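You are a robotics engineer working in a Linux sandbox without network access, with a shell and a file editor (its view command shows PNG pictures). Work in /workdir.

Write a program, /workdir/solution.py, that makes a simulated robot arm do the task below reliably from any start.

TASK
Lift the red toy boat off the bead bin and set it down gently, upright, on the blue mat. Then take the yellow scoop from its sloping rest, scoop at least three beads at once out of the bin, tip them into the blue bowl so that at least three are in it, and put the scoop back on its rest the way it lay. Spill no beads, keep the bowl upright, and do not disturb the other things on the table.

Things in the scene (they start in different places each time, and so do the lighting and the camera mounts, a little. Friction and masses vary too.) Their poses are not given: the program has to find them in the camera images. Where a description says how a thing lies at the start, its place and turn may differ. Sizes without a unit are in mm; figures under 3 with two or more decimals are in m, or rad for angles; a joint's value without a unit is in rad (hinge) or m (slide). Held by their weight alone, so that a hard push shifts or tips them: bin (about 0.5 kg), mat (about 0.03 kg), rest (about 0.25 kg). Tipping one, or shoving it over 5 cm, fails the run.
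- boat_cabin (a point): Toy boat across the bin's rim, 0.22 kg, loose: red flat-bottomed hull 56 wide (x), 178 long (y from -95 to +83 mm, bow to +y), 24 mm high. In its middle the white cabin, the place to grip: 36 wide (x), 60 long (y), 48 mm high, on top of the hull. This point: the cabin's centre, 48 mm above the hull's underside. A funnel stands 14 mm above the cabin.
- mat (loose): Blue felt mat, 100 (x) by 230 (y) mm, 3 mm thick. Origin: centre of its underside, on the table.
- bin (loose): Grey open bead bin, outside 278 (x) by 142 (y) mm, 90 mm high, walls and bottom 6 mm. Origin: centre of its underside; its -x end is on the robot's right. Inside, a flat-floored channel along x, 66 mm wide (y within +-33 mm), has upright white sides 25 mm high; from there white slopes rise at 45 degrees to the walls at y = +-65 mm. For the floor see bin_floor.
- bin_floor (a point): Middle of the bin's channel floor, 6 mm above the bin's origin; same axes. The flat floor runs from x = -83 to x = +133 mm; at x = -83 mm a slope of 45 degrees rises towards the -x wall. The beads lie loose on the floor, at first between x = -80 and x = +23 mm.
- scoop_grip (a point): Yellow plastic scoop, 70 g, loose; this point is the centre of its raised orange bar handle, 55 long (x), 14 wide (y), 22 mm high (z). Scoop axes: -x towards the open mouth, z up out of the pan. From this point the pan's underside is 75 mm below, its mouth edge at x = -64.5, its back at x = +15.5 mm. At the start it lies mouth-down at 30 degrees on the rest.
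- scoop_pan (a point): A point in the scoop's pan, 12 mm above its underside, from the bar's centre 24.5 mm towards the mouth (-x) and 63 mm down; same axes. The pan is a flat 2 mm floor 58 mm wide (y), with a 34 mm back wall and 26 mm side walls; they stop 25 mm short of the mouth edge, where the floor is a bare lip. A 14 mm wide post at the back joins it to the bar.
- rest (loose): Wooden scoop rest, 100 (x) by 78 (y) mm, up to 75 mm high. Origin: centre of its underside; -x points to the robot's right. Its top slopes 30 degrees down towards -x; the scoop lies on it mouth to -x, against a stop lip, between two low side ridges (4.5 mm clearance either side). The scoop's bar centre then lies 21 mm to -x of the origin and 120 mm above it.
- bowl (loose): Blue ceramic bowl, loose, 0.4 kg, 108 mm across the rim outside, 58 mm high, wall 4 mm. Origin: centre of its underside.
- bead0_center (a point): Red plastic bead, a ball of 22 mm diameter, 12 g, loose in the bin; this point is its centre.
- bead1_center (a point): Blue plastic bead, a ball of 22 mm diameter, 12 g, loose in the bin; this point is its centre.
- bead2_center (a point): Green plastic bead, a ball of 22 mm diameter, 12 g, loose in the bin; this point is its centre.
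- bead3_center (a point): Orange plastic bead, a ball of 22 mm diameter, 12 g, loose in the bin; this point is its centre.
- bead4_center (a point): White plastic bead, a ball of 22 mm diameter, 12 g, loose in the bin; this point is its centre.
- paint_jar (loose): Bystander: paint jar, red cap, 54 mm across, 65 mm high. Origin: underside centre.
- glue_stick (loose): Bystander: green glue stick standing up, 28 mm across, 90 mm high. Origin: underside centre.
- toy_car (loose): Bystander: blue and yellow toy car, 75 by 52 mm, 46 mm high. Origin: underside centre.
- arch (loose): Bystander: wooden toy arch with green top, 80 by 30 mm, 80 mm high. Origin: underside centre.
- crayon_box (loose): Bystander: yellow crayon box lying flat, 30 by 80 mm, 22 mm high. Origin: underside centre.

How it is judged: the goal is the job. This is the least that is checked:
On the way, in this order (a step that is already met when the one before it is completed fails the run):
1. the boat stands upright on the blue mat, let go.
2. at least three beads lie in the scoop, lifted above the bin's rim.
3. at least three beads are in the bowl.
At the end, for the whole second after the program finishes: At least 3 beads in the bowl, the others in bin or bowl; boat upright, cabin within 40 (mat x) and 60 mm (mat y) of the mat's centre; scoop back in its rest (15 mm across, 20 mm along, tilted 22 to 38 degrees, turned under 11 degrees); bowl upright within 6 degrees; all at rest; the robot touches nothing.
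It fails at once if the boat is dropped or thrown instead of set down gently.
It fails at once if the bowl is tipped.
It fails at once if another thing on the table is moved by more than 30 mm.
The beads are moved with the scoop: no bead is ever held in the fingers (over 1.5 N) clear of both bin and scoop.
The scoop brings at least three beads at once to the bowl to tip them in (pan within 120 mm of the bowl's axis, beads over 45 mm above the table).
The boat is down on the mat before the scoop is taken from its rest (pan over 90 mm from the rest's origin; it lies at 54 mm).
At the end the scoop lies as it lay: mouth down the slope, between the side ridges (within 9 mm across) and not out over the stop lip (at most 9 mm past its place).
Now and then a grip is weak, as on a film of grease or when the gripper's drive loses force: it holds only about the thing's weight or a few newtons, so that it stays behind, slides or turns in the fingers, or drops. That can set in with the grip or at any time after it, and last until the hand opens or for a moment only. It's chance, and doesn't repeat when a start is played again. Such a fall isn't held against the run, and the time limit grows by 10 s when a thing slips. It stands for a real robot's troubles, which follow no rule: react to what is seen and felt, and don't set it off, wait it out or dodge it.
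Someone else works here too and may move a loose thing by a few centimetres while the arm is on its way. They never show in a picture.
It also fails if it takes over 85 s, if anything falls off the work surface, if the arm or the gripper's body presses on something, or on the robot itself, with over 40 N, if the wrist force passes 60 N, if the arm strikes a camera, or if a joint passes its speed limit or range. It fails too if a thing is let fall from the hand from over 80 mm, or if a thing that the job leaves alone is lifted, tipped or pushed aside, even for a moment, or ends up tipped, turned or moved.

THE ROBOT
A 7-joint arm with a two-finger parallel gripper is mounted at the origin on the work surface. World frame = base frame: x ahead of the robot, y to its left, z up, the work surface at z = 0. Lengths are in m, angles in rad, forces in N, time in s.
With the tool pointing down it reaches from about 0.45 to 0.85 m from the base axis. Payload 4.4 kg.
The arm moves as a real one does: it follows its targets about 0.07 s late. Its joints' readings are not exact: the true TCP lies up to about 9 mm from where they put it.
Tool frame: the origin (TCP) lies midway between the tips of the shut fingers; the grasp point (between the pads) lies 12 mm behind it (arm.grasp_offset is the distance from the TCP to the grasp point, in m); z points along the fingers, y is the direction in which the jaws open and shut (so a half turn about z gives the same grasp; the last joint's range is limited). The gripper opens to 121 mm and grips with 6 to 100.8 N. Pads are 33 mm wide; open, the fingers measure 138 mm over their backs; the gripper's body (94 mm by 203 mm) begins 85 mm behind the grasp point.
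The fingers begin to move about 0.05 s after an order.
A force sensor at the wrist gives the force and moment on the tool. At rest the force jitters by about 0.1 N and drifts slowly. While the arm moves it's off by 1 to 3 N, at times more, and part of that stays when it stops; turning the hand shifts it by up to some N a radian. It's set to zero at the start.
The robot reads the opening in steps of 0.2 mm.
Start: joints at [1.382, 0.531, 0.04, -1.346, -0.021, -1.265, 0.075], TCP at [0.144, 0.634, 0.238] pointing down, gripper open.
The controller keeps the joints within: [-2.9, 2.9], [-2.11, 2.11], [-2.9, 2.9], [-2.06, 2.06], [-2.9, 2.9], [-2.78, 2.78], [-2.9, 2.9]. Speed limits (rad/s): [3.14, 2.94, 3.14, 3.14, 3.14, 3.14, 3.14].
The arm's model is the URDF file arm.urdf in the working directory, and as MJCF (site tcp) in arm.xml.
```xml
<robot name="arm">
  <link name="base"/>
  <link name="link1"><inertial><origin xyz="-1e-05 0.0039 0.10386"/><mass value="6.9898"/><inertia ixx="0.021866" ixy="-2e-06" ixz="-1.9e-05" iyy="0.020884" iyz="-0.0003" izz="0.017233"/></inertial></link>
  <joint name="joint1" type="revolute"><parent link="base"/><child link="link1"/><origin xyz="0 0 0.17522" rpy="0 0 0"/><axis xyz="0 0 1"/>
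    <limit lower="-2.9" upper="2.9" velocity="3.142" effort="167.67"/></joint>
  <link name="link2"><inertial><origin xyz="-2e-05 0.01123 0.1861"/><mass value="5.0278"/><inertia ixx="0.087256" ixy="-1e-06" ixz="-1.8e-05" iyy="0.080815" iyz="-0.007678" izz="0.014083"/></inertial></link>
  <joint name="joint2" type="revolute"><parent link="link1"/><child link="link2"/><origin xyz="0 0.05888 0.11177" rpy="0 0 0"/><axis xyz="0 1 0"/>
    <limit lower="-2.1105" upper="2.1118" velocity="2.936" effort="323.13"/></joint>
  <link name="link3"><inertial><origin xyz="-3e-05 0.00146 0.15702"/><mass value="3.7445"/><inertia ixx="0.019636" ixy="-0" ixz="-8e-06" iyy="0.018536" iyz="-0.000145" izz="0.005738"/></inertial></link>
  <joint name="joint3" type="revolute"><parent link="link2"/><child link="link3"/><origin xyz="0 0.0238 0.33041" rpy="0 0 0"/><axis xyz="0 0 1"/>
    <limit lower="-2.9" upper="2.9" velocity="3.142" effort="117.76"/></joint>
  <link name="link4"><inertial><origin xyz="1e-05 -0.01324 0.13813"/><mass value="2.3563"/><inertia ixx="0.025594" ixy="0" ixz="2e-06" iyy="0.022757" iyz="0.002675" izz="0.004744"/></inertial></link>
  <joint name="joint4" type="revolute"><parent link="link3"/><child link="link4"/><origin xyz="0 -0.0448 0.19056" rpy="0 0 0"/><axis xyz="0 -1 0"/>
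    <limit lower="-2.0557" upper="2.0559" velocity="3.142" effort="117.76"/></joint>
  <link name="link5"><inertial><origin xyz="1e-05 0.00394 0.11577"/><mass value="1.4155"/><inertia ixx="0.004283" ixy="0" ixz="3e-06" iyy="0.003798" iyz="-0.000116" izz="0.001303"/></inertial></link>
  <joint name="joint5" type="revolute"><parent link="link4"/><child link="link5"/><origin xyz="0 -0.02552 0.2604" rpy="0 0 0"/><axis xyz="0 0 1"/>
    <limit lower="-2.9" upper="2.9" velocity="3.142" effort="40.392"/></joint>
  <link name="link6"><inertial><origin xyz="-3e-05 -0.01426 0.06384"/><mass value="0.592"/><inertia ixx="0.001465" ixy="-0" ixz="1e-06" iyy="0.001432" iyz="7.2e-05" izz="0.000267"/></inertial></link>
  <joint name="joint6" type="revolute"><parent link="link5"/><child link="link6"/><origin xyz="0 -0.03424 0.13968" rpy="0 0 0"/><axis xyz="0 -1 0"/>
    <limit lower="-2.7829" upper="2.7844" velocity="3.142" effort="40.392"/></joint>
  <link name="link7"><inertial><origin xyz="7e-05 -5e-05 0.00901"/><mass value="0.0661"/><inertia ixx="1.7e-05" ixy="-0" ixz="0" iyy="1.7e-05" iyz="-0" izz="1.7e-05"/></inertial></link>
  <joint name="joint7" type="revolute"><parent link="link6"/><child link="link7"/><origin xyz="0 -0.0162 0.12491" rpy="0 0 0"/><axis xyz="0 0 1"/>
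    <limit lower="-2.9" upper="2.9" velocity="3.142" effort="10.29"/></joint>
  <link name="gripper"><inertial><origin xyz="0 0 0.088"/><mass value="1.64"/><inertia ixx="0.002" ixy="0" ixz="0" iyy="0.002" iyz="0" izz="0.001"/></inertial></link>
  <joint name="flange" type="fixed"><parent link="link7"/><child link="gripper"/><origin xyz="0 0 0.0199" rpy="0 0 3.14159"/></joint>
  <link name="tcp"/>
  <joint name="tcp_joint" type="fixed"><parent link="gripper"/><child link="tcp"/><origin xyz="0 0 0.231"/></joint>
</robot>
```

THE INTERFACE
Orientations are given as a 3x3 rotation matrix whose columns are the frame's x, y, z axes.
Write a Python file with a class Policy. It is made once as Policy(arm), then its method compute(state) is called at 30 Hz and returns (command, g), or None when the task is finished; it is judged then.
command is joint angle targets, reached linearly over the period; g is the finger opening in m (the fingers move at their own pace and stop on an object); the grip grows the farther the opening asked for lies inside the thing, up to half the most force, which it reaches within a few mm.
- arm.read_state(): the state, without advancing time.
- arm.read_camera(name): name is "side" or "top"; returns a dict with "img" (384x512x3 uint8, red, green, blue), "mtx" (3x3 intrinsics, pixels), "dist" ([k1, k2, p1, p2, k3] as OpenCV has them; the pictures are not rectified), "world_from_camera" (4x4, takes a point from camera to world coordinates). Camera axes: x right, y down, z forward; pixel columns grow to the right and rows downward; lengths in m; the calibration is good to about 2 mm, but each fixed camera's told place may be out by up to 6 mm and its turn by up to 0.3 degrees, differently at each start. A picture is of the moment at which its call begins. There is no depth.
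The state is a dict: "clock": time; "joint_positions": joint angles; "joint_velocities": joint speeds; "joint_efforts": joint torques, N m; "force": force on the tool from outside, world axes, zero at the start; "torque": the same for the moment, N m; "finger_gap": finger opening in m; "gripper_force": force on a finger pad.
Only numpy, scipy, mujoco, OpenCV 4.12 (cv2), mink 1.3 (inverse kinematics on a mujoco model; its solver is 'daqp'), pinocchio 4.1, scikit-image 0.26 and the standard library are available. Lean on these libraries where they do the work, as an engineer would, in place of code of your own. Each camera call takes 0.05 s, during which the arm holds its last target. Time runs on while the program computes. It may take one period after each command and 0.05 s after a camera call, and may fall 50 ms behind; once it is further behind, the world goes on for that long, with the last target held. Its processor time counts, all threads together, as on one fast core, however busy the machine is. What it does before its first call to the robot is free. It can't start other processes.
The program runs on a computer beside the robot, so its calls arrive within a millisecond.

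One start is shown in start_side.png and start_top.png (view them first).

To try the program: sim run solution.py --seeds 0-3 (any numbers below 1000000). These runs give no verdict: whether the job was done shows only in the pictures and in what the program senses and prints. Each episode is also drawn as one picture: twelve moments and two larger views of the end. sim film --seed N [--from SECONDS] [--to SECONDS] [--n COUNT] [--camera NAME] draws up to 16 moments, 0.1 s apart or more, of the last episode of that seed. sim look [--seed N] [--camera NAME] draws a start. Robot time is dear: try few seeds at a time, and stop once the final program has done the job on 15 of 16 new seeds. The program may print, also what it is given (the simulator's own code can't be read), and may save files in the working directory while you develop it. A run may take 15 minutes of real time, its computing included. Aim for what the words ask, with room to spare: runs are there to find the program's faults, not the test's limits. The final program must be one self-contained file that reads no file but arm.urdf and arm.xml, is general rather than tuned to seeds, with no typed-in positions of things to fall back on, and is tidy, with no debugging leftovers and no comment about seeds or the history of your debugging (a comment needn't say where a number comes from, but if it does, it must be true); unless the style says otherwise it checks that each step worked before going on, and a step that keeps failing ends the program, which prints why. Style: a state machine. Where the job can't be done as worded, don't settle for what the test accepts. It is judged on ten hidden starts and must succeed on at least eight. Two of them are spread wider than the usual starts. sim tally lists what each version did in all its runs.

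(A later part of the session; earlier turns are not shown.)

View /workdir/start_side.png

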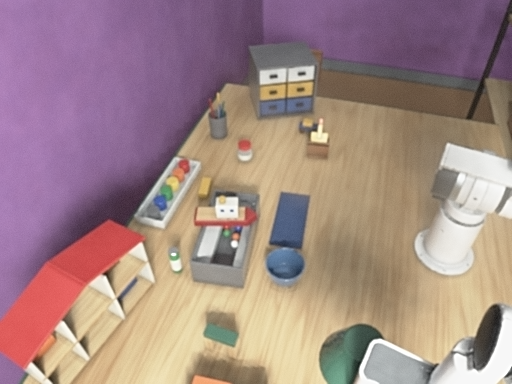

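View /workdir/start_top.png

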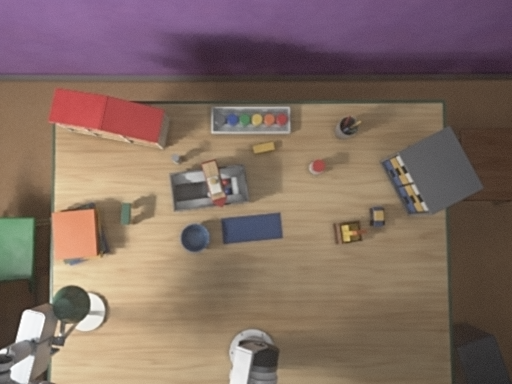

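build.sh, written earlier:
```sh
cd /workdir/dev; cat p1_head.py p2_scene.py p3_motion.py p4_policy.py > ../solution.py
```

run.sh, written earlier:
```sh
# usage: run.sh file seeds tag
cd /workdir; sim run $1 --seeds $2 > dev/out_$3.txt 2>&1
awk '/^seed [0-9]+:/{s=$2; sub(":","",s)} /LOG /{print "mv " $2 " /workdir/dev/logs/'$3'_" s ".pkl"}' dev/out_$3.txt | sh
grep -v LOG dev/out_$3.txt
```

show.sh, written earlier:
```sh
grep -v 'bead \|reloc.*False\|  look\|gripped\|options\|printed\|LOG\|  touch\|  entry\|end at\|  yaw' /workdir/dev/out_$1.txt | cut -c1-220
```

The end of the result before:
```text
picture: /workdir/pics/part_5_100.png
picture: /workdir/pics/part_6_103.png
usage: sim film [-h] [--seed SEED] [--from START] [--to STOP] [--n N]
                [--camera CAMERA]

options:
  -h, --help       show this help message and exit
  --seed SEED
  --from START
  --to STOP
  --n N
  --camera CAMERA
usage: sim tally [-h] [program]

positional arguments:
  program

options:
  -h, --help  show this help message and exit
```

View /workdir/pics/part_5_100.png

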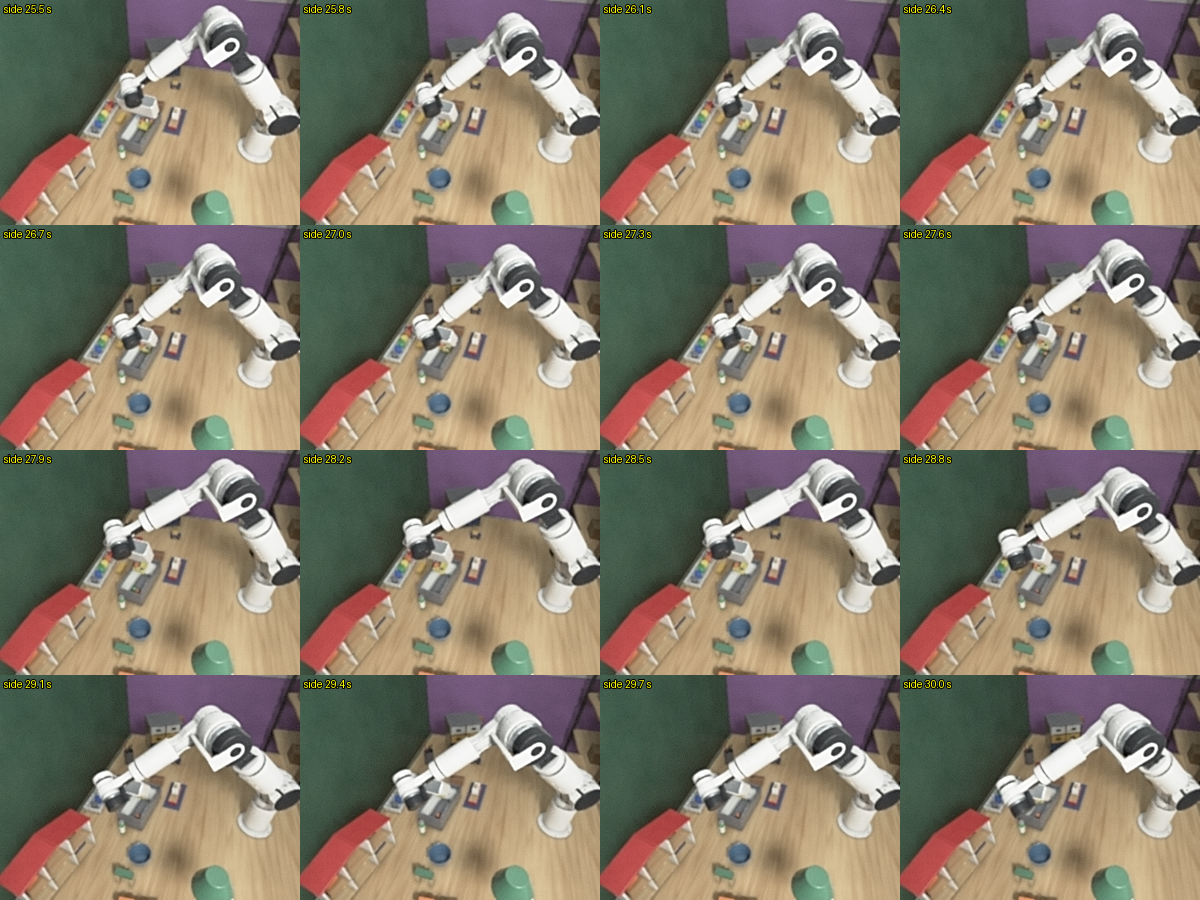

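```bash
cd /workdir; sim film --seed 100 --from 26.6 --to 29.6 --n 16 --camera top; sim film --seed 100 --from 26.6 --to 29.6 --n 16 --camera side; cat > dev/zoom.py <<'E'
import sys,cv2,numpy as np
im=cv2.imread(sys.argv[1]); x0,y0,w,h=map(int,sys.argv[2:6]); R,C=im.shape[0]//225,im.shape[1]//300; o=[]
for r in range(R):
    row=[]
    for c in range(C):
        t=im[r*225:r*225+225,c*300:c*300+300]; z=cv2.resize(t[y0:y0+h,x0:x0+w],(400,400*h//w),interpolation=cv2.INTER_CUBIC); z[:12,:70]=t[:12,:70]; row.append(z)
    o.append(np.hstack(row))
cv2.imwrite(sys.argv[6],np.vstack(o))
E
python dev/zoom.py pics/part_7_100.png 115 70 80 50 dev/a.png; python dev/zoom.py pics/part_8_100.png 105 95 70 62 dev/b.png
```

View /workdir/dev/a.png

View /workdir/dev/b.png

```text
picture: /workdir/pics/part_7_100.png
picture: /workdir/pics/part_8_100.png
```

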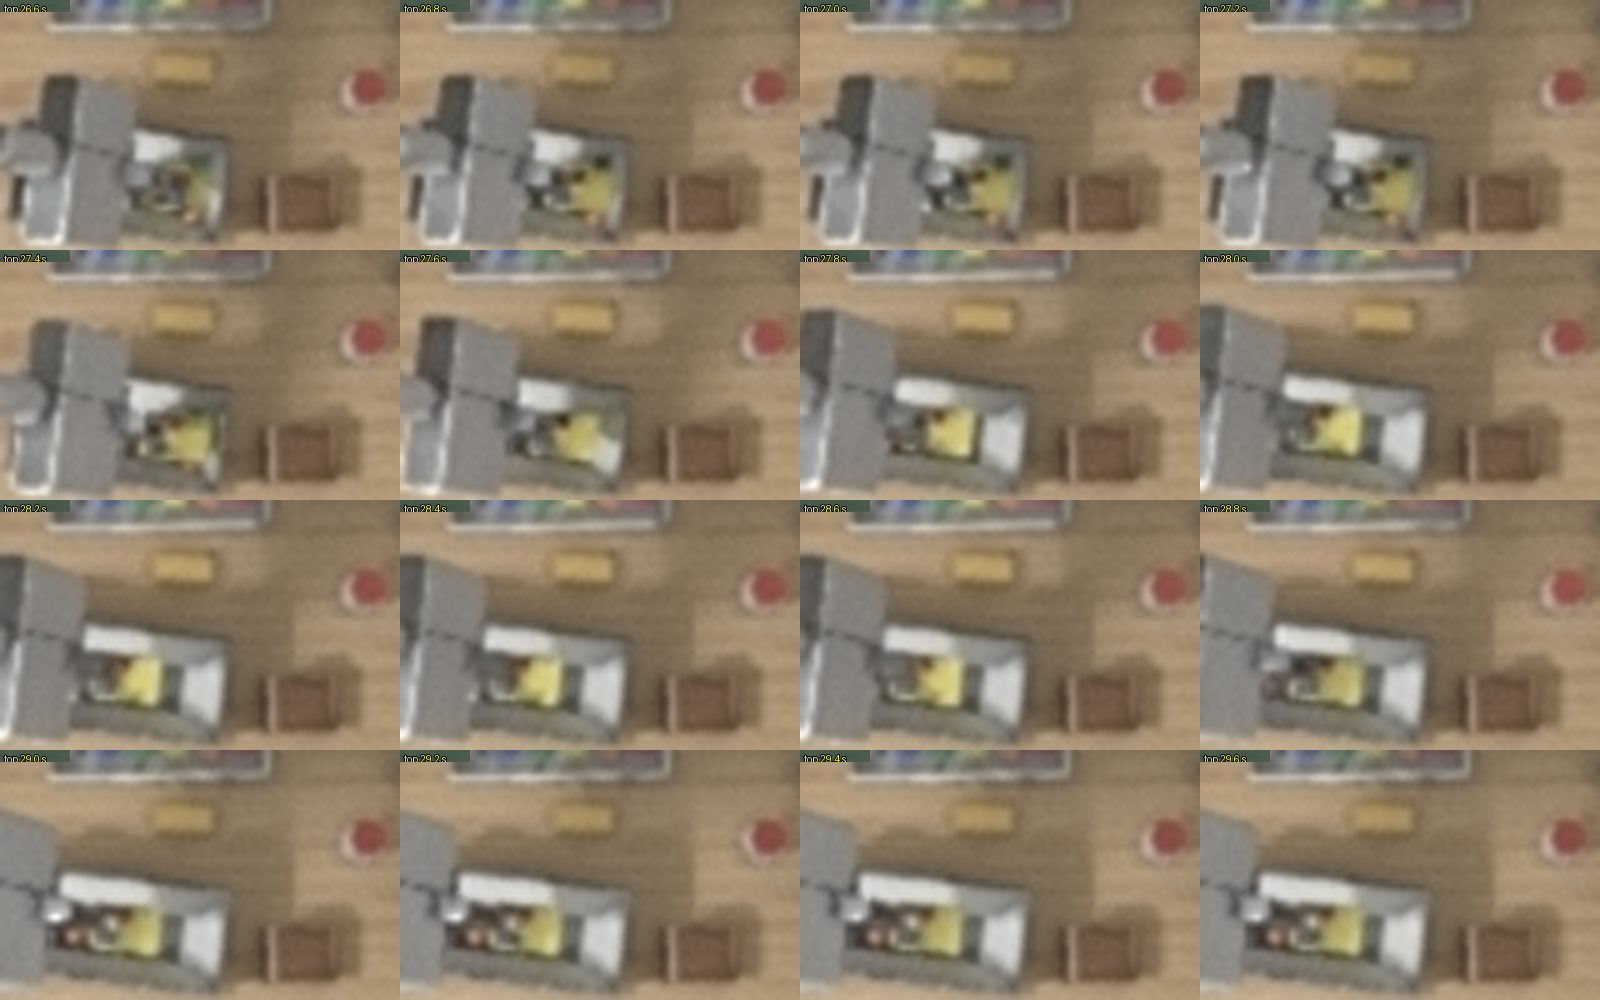

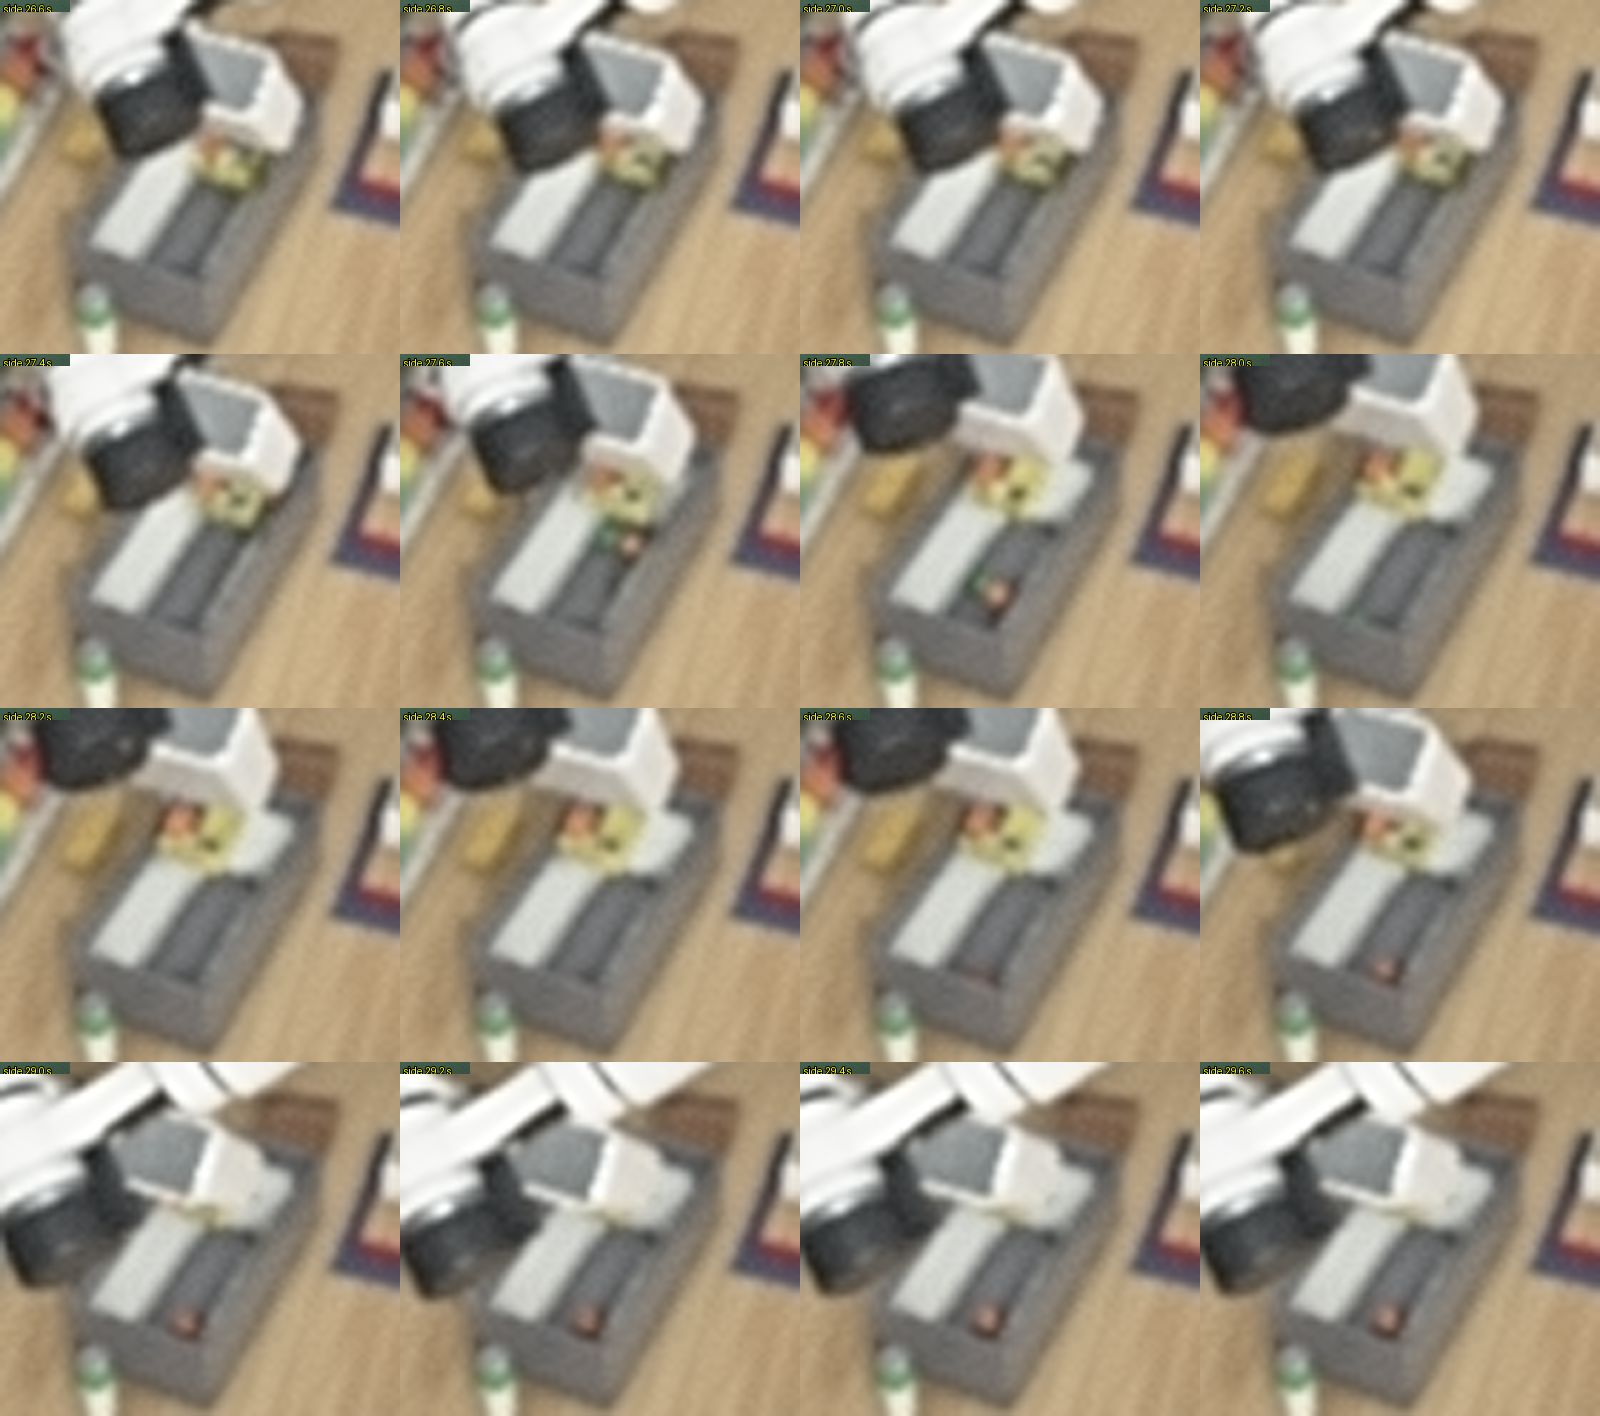

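```bash
cd /workdir/dev; cat > part.py <<'E'
# development wrapper: stops before the pour
import importlib.util,sys
spec=importlib.util.spec_from_file_location('rec','/workdir/dev/rec.py'); rec=importlib.util.module_from_spec(spec); spec.loader.exec_module(rec)
class Policy(rec.Base):
    def pour(s):
        yield
E
sh build.sh; sh run.sh dev/part.py 100 j > /dev/null; sh show.sh j; grep 'entry\|end at\|touch' out_j.txt; sim tally | tail -3; cat phys.py phys2.py
```

```text
seed 100: ran (30.9 s, 2.5 s of it while the program computed)
  peaks (forces smoothed over 0.04 s; joint_speed as a share of its limit): {'wrist_N': 5.05, 'joint_speed': 0.69}
    0.0 survey
    2.61 take_boat
    5.42 place_boat
      down boat True 1.8025250781666144
    12.04 check_boat
      bin beads 5 1.0
    13.71 take_scoop
    16.65 enter_bin
    21.94 sweep
    27.04 check_load
      load 2 3 0.9760765550239234
    29.57 pour
seed 100 drawn, picture: /workdir/pics/film_40_100.png
1 run
      touch 11.34 6.2 [-0.   0.8  1.5]
      touch 21.91 7.7 [-0.3 -0.1  1.8]
      entry End(turn=0.0, distance=0.083, run=1.0) 0.05700000000000001 (np.float64(0.05699301446583856), np.float64(0.002000064727922496))
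      touch 24.38 5.2 [-0.4  2.2  1.5]
      end at -85.19999969235724 2.0000647279224957
version 7, solution.py: 4 runs, on seeds 100-103; peak wrist force 7 N, highest fall 88 mm, largest shift of a thing to be left alone 0 mm
version 8, dev/part.py: 1 runs, on seeds 100; peak wrist force 5 N, highest fall 7 mm, largest shift of a thing to be left alone 0 mm
The program as it stands hasn't run.
import mujoco,numpy as np,sys
from multiprocessing import Pool
def bx(xs,ys,zs,extra=''):
    c=[(a+b)/2e3 for a,b in (xs,ys,zs)]; h=[(b-a)/2e3 for a,b in (xs,ys,zs)]
    return f'<geom type="box" pos="{c[0]} {c[1]} {c[2]}" size="{h[0]} {h[1]} {h[2]}" {extra}/>'
def model(mu,roll):
    g=[bx((-139,139),(-71,71),(0,6)),bx((-139,139),(33,71),(6,31)),bx((-139,139),(-71,-33),(6,31)),bx((-139,139),(65,71),(6,90)),bx((-139,139),(-71,-65),(6,90)),bx((-139,-133),(-71,71),(6,90)),bx((133,139),(-71,71),(6,90))]
    g.append(f'<geom type="box" size=".0353 .065 .003" pos="{-.108-.00212} 0 {.031-.00212}" euler="0 45 0"/>')
    for s in (1,-1): g.append(f'<geom type="box" size=".133 .0226 .003" pos="0 {s*(.049+.00212)} {.047-.00212}" euler="{45*s} 0 0"/>')
    sc=[bx((0,80),(-29,29),(0,2)),bx((78,80),(-29,29),(0,34)),bx((25,80),(27,29),(0,26)),bx((25,80),(-29,-27),(0,26))]
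    beads=''.join(f'<body pos="0 0 0"><freejoint/><geom type="sphere" size=".011" mass=".012" condim="6" friction="{mu} .001 {roll}"/></body>' for i in range(5))
    return mujoco.MjModel.from_xml_string(f'''<mujoco><option timestep=".001" cone="elliptic" impratio="5" integrator="implicitfast"/><default><geom friction="{mu} .001 0" solref=".005 1" density="500"/></default><worldbody>
<geom type="plane" size="1 1 1" friction=".5"/><body name="m" mocap="true" pos="0 0 .2"/>{beads}
<body name="s" pos="0 0 .2"><freejoint/><inertial pos=".04 0 .02" mass="2" diaginertia=".02 .02 .02"/>{''.join(sc)}</body><body name="bin"><freejoint/>{''.join(g)}</body></worldbody>
<equality><weld body1="m" body2="s" solref=".01 1" solimp=".99 .999 .001"/></equality></mujoco>''')
def trial(a):
    seed,plan=a; r=np.random.default_rng(seed); m=model(r.uniform(.2,.9),r.choice([1e-5,1e-4,4e-4])); d=mujoco.MjData(m)
    P=[]
    while len(P)<5:
        P=[]
        for _ in range(200):
            p=np.array([r.uniform(-.072,.023),r.uniform(-.021,.021)])
            if all(np.linalg.norm(p-q)>.0225 for q in P): P.append(p)
            if len(P)==5: break
    for i,p in enumerate(P): d.qpos[7*i:7*i+3]=[*p,.017]
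    ex,ey,ez=r.uniform(-1,1),r.uniform(-3,3),r.uniform(-.7,.7)
    W=np.array(plan,float); t=np.cumsum(W[:,0]); n=int(t[-1]*1000)
    from scipy.ndimage import gaussian_filter1d as gf
    tr=gf(np.array([np.interp(np.arange(n)/1e3,t,W[:,k]) for k in (1,2,3)]).T,80,axis=0,mode='nearest')
    for i,(x,z,th) in enumerate(tr):
        d.mocap_pos[0]=[(x+ex)/1e3,ey/1e3,(z+6+ez)/1e3]; h=-np.radians(th)/2; d.mocap_quat[0]=[np.cos(h),0,np.sin(h),0]
        if i==0: d.qpos[35:38]=d.mocap_pos[0]; d.qpos[38:42]=d.mocap_quat[0]
        mujoco.mj_step(m,d)
    B=(d.qpos[:35].reshape(5,7)[:,:3]-d.xpos[7])@d.xmat[7].reshape(3,3)
    ins=(B[:,2]>0)&(B[:,2]<.05)&(abs(B[:,1])<.03)&(B[:,0]>0)
    return ins.sum(),round(np.linalg.norm(d.qpos[42:44])*1e3,1),round(B[ins,0].min()*1e3) if ins.any() else 0,round(B[ins,2].max()*1e3) if ins.any() else 0
def plan(th,gap,v,xe,back=20):
    # lip x, lip height above floor, mouth-down angle
    up=lambda a: gap+80*np.sin(np.radians(max(a,0)))
    P=[(0,45,gap,th),(.3,45,gap,th),((45+60)/v,-60,gap,th),((-60-xe)/40,xe,gap,th)]
    if th>0: P.append((th/30,xe-2,gap+2,0))
    P+=[(.9,xe-up(back)+gap-2,up(back)+2,-back),(.4,xe-up(back),up(back)+2,-back),(1.2,xe,130,-back),(.6,xe,130,-back)]
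    return P
if __name__=='__main__':
  with Pool(4) as p:
    for th,gap,v,xe in ((3,1.5,80,-81),(8,1.5,80,-81),(15,1.5,80,-81),(25,1.5,80,-81),(8,1.5,40,-81),(8,3,80,-81),(8,1.5,80,-77),(8,1.5,80,-84)):
        R=np.array(p.map(trial,[(s,plan(th,gap,v,xe)) for s in range(32)]))
        print((th,gap,v,xe),np.bincount(R[:,0].astype(int),minlength=6),'shove max',R[:,1].max(),'front',R[:,2].min(),'high',R[:,3].max())
from phys import *
def plan(th,gap,off,c1,mid,c2):
    xe=-83-gap+off
    P=[(0,45,gap,th),(.3,45,gap,th),((45+70)/80,-70,gap,th),((-70-xe)/20,xe,gap,th),(.2,xe,gap,th)]
    P+=[(.6,xe-c1,gap+c1,th),(.8,xe-c1-6,gap+c1+6,-mid),(.6,xe-c2,gap+c2,-mid),(.3,xe-c2,gap+c2,-mid),(.6,xe-c2+15,90,-22),(.8,xe,140,-25),(.5,xe,140,-25)]
    return P
if __name__=='__main__':
  with Pool(4) as p:
    for a in ((10,1.5,0,14,12,22),(10,1.5,2,14,12,22),(10,1.5,0,14,12,45),(10,1.5,2,14,12,45),(10,1.5,3.5,14,12,45),(10,1.5,5,14,12,45),(10,1.5,3.5,8,6,45),(10,1.5,-2,14,12,45)):
        R=np.array(p.map(trial,[(s,plan(*a)) for s in range(32)]))
        print(a,np.bincount(R[:,0].astype(int),minlength=6),'shove max',R[:,1].max(),'front',R[:,2].min(),'high',R[:,3].max())
```

```bash
cd /workdir; sim film --seed 101 --from 34.0 --to 37.0 --n 16 --camera side; sim film --seed 102 --from 34.0 --to 37.0 --n 16 --camera side;  sim film --seed 103 --from 34.4 --to 37.4 --n 16 --camera side; python dev/zoom.py pics/part_9_101.png 125 140 80 55 dev/a.png;python dev/zoom.py pics/part_10_102.png 130 130 80 55 dev/b.png; python dev/zoom.py pics/part_11_103.png 125 60 80 55 dev/c.png
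```

View /workdir/dev/a.png

View /workdir/dev/b.png

View /workdir/dev/c.png

```text
picture: /workdir/pics/part_9_101.png
picture: /workdir/pics/part_10_102.png
picture: /workdir/pics/part_11_103.png
```

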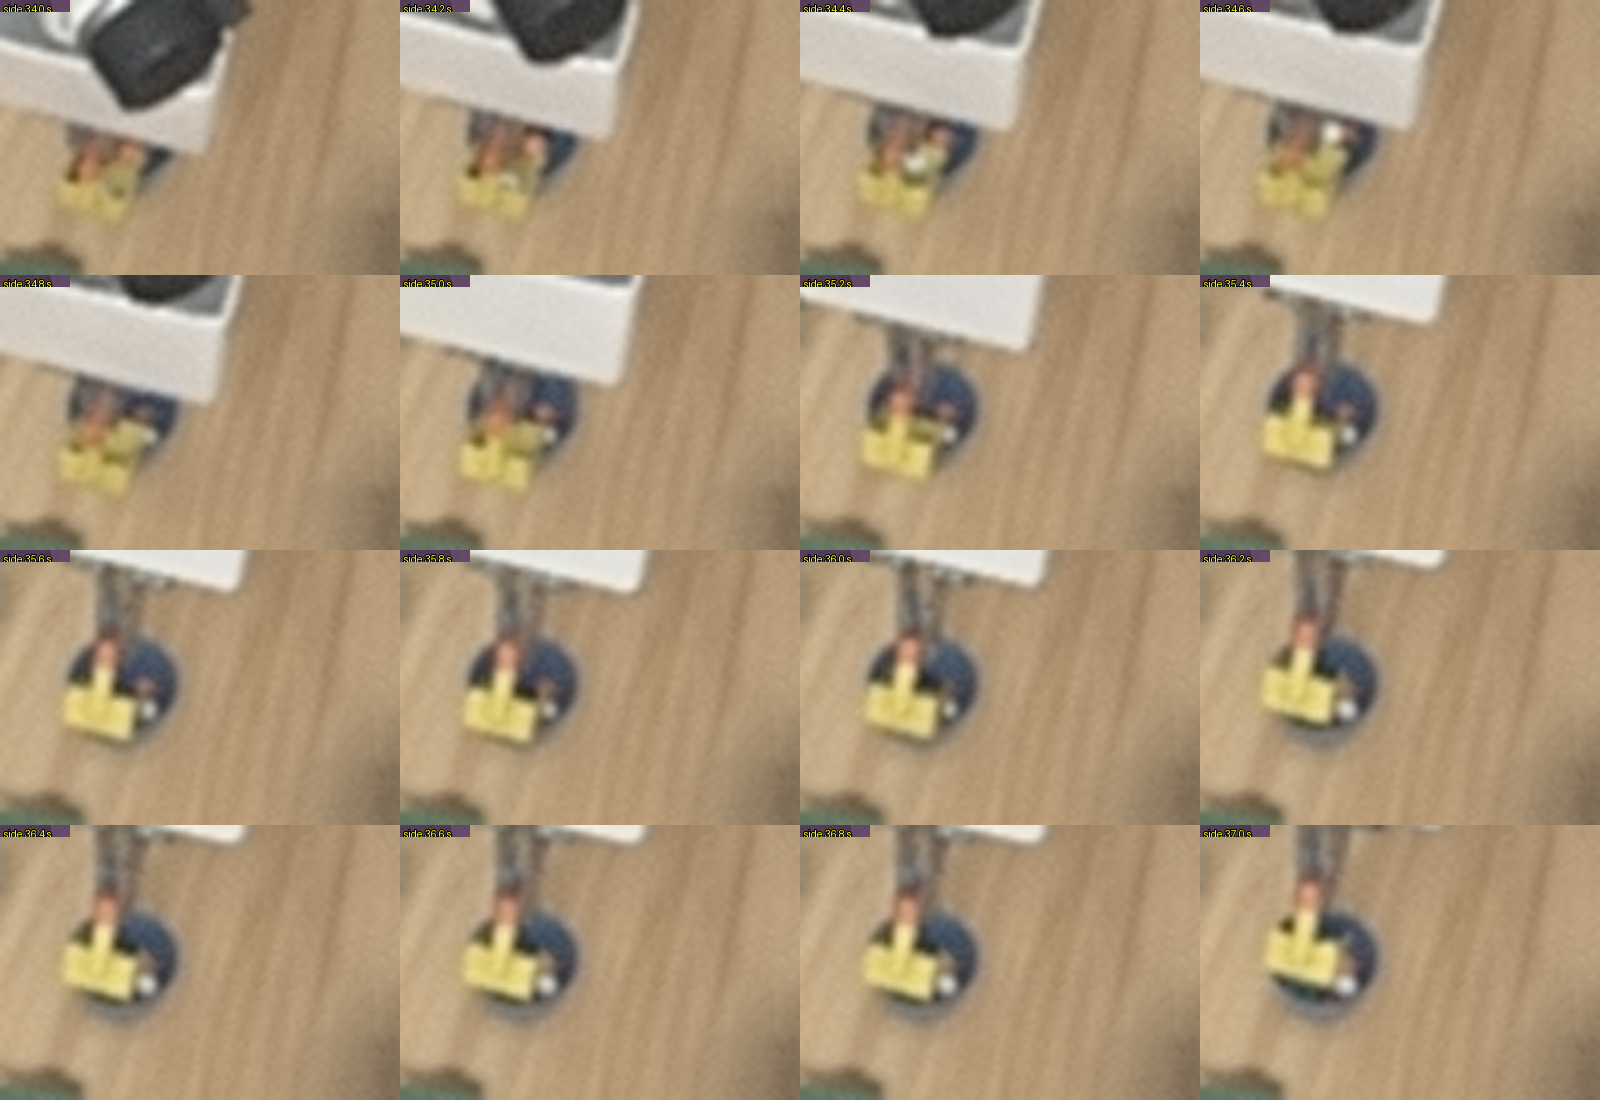

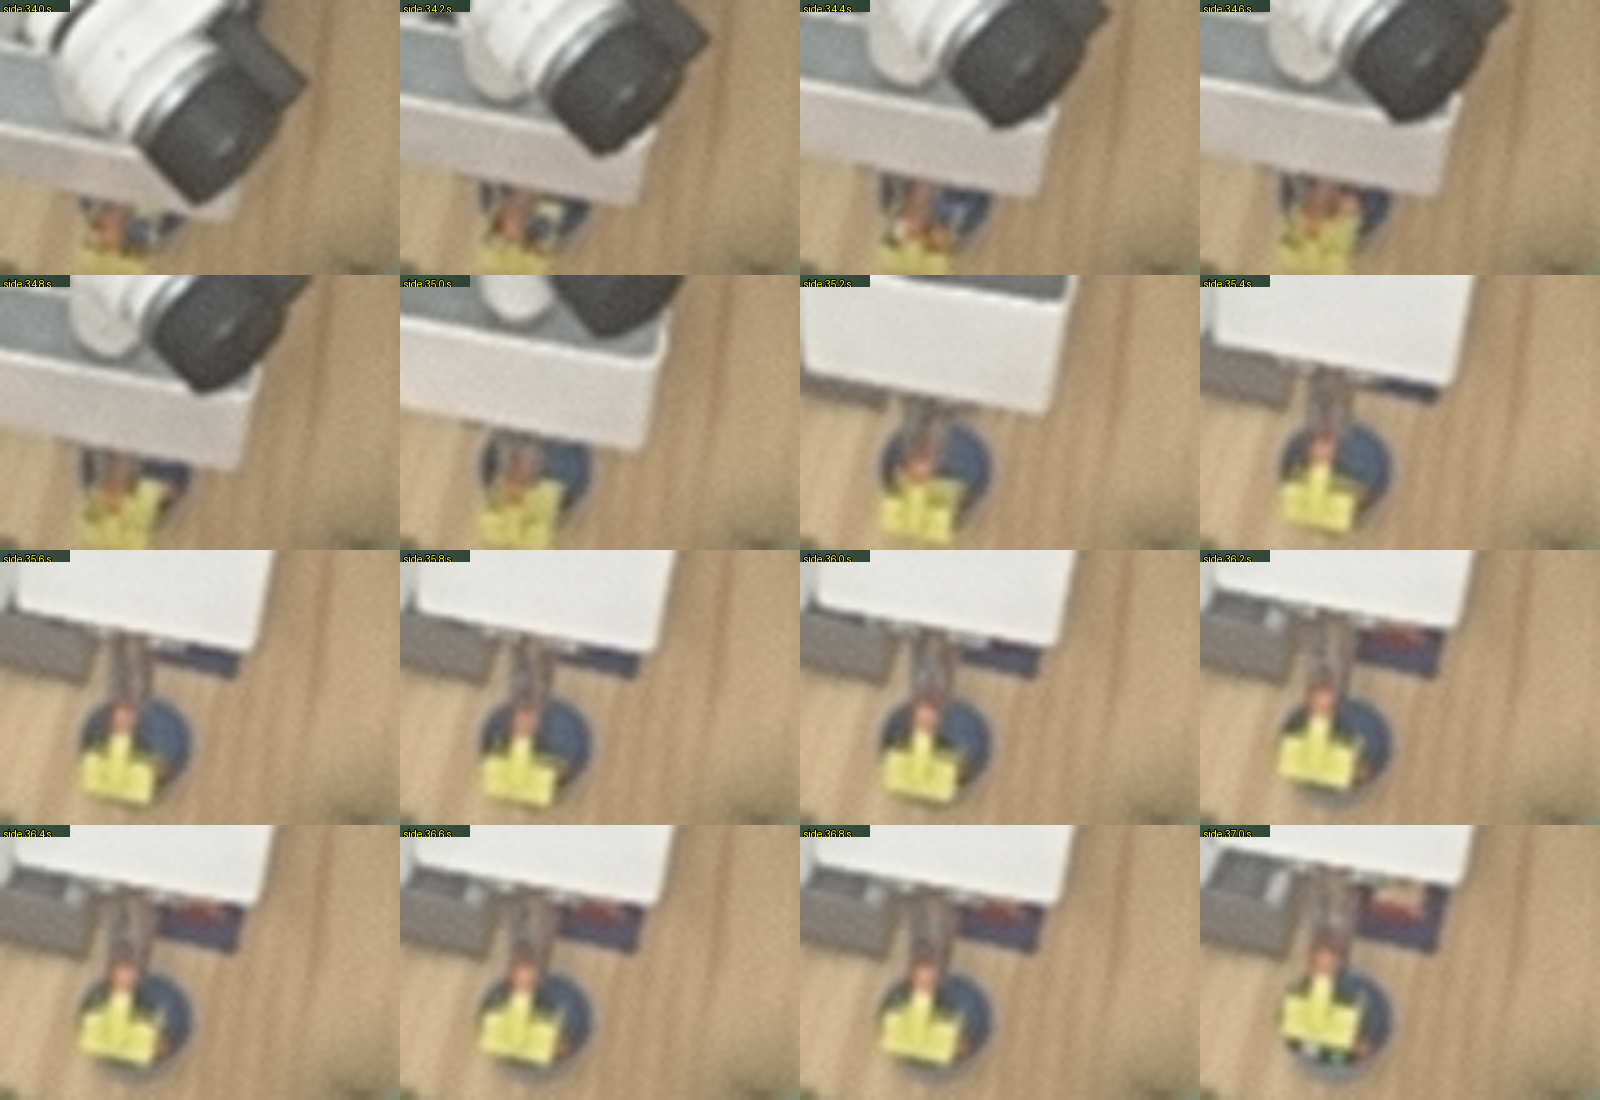

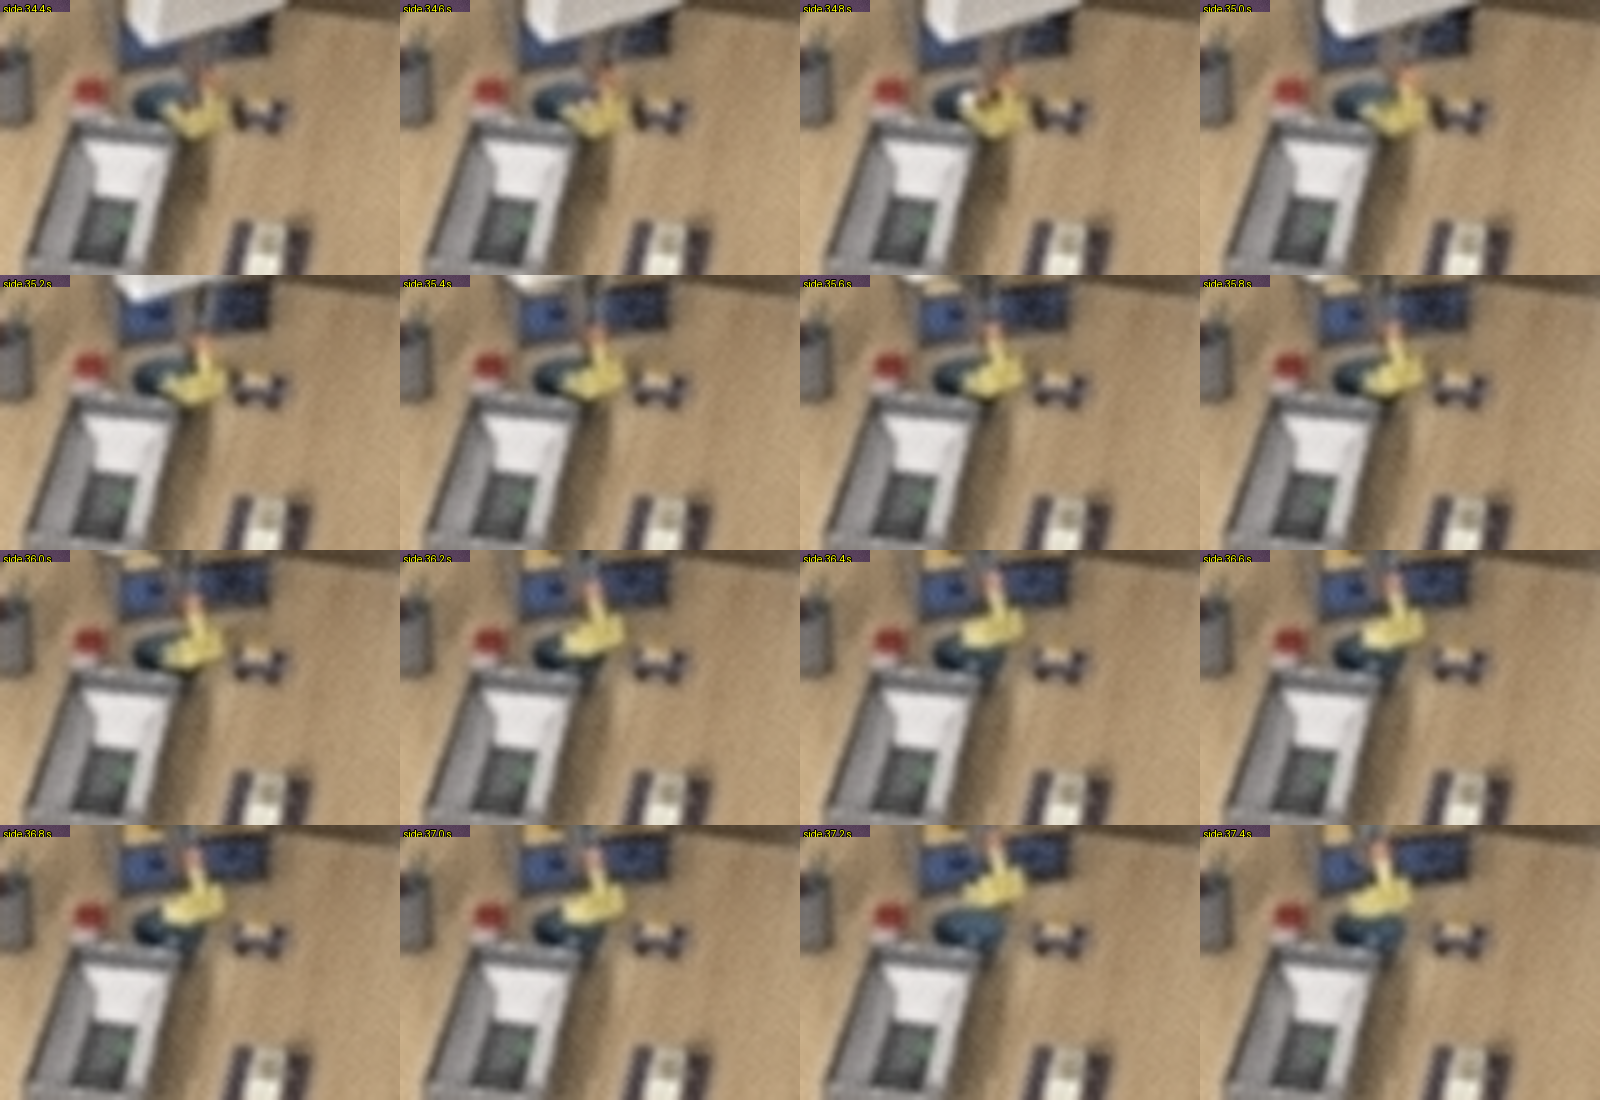

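```bash
cd /workdir; sim film --seed 103 --from 26.8 --to 29.8 --n 16 --camera top; sim film --seed 103 --from 26.8 --to 29.8 --n 16 --camera side; python dev/zoom.py pics/part_12_103.png 145 65 80 50 dev/a.png; python dev/zoom.py pics/part_13_103.png 110 65 70 62 dev/b.png
```

View /workdir/dev/a.png

View /workdir/dev/b.png

```text
picture: /workdir/pics/part_12_103.png
picture: /workdir/pics/part_13_103.png
```

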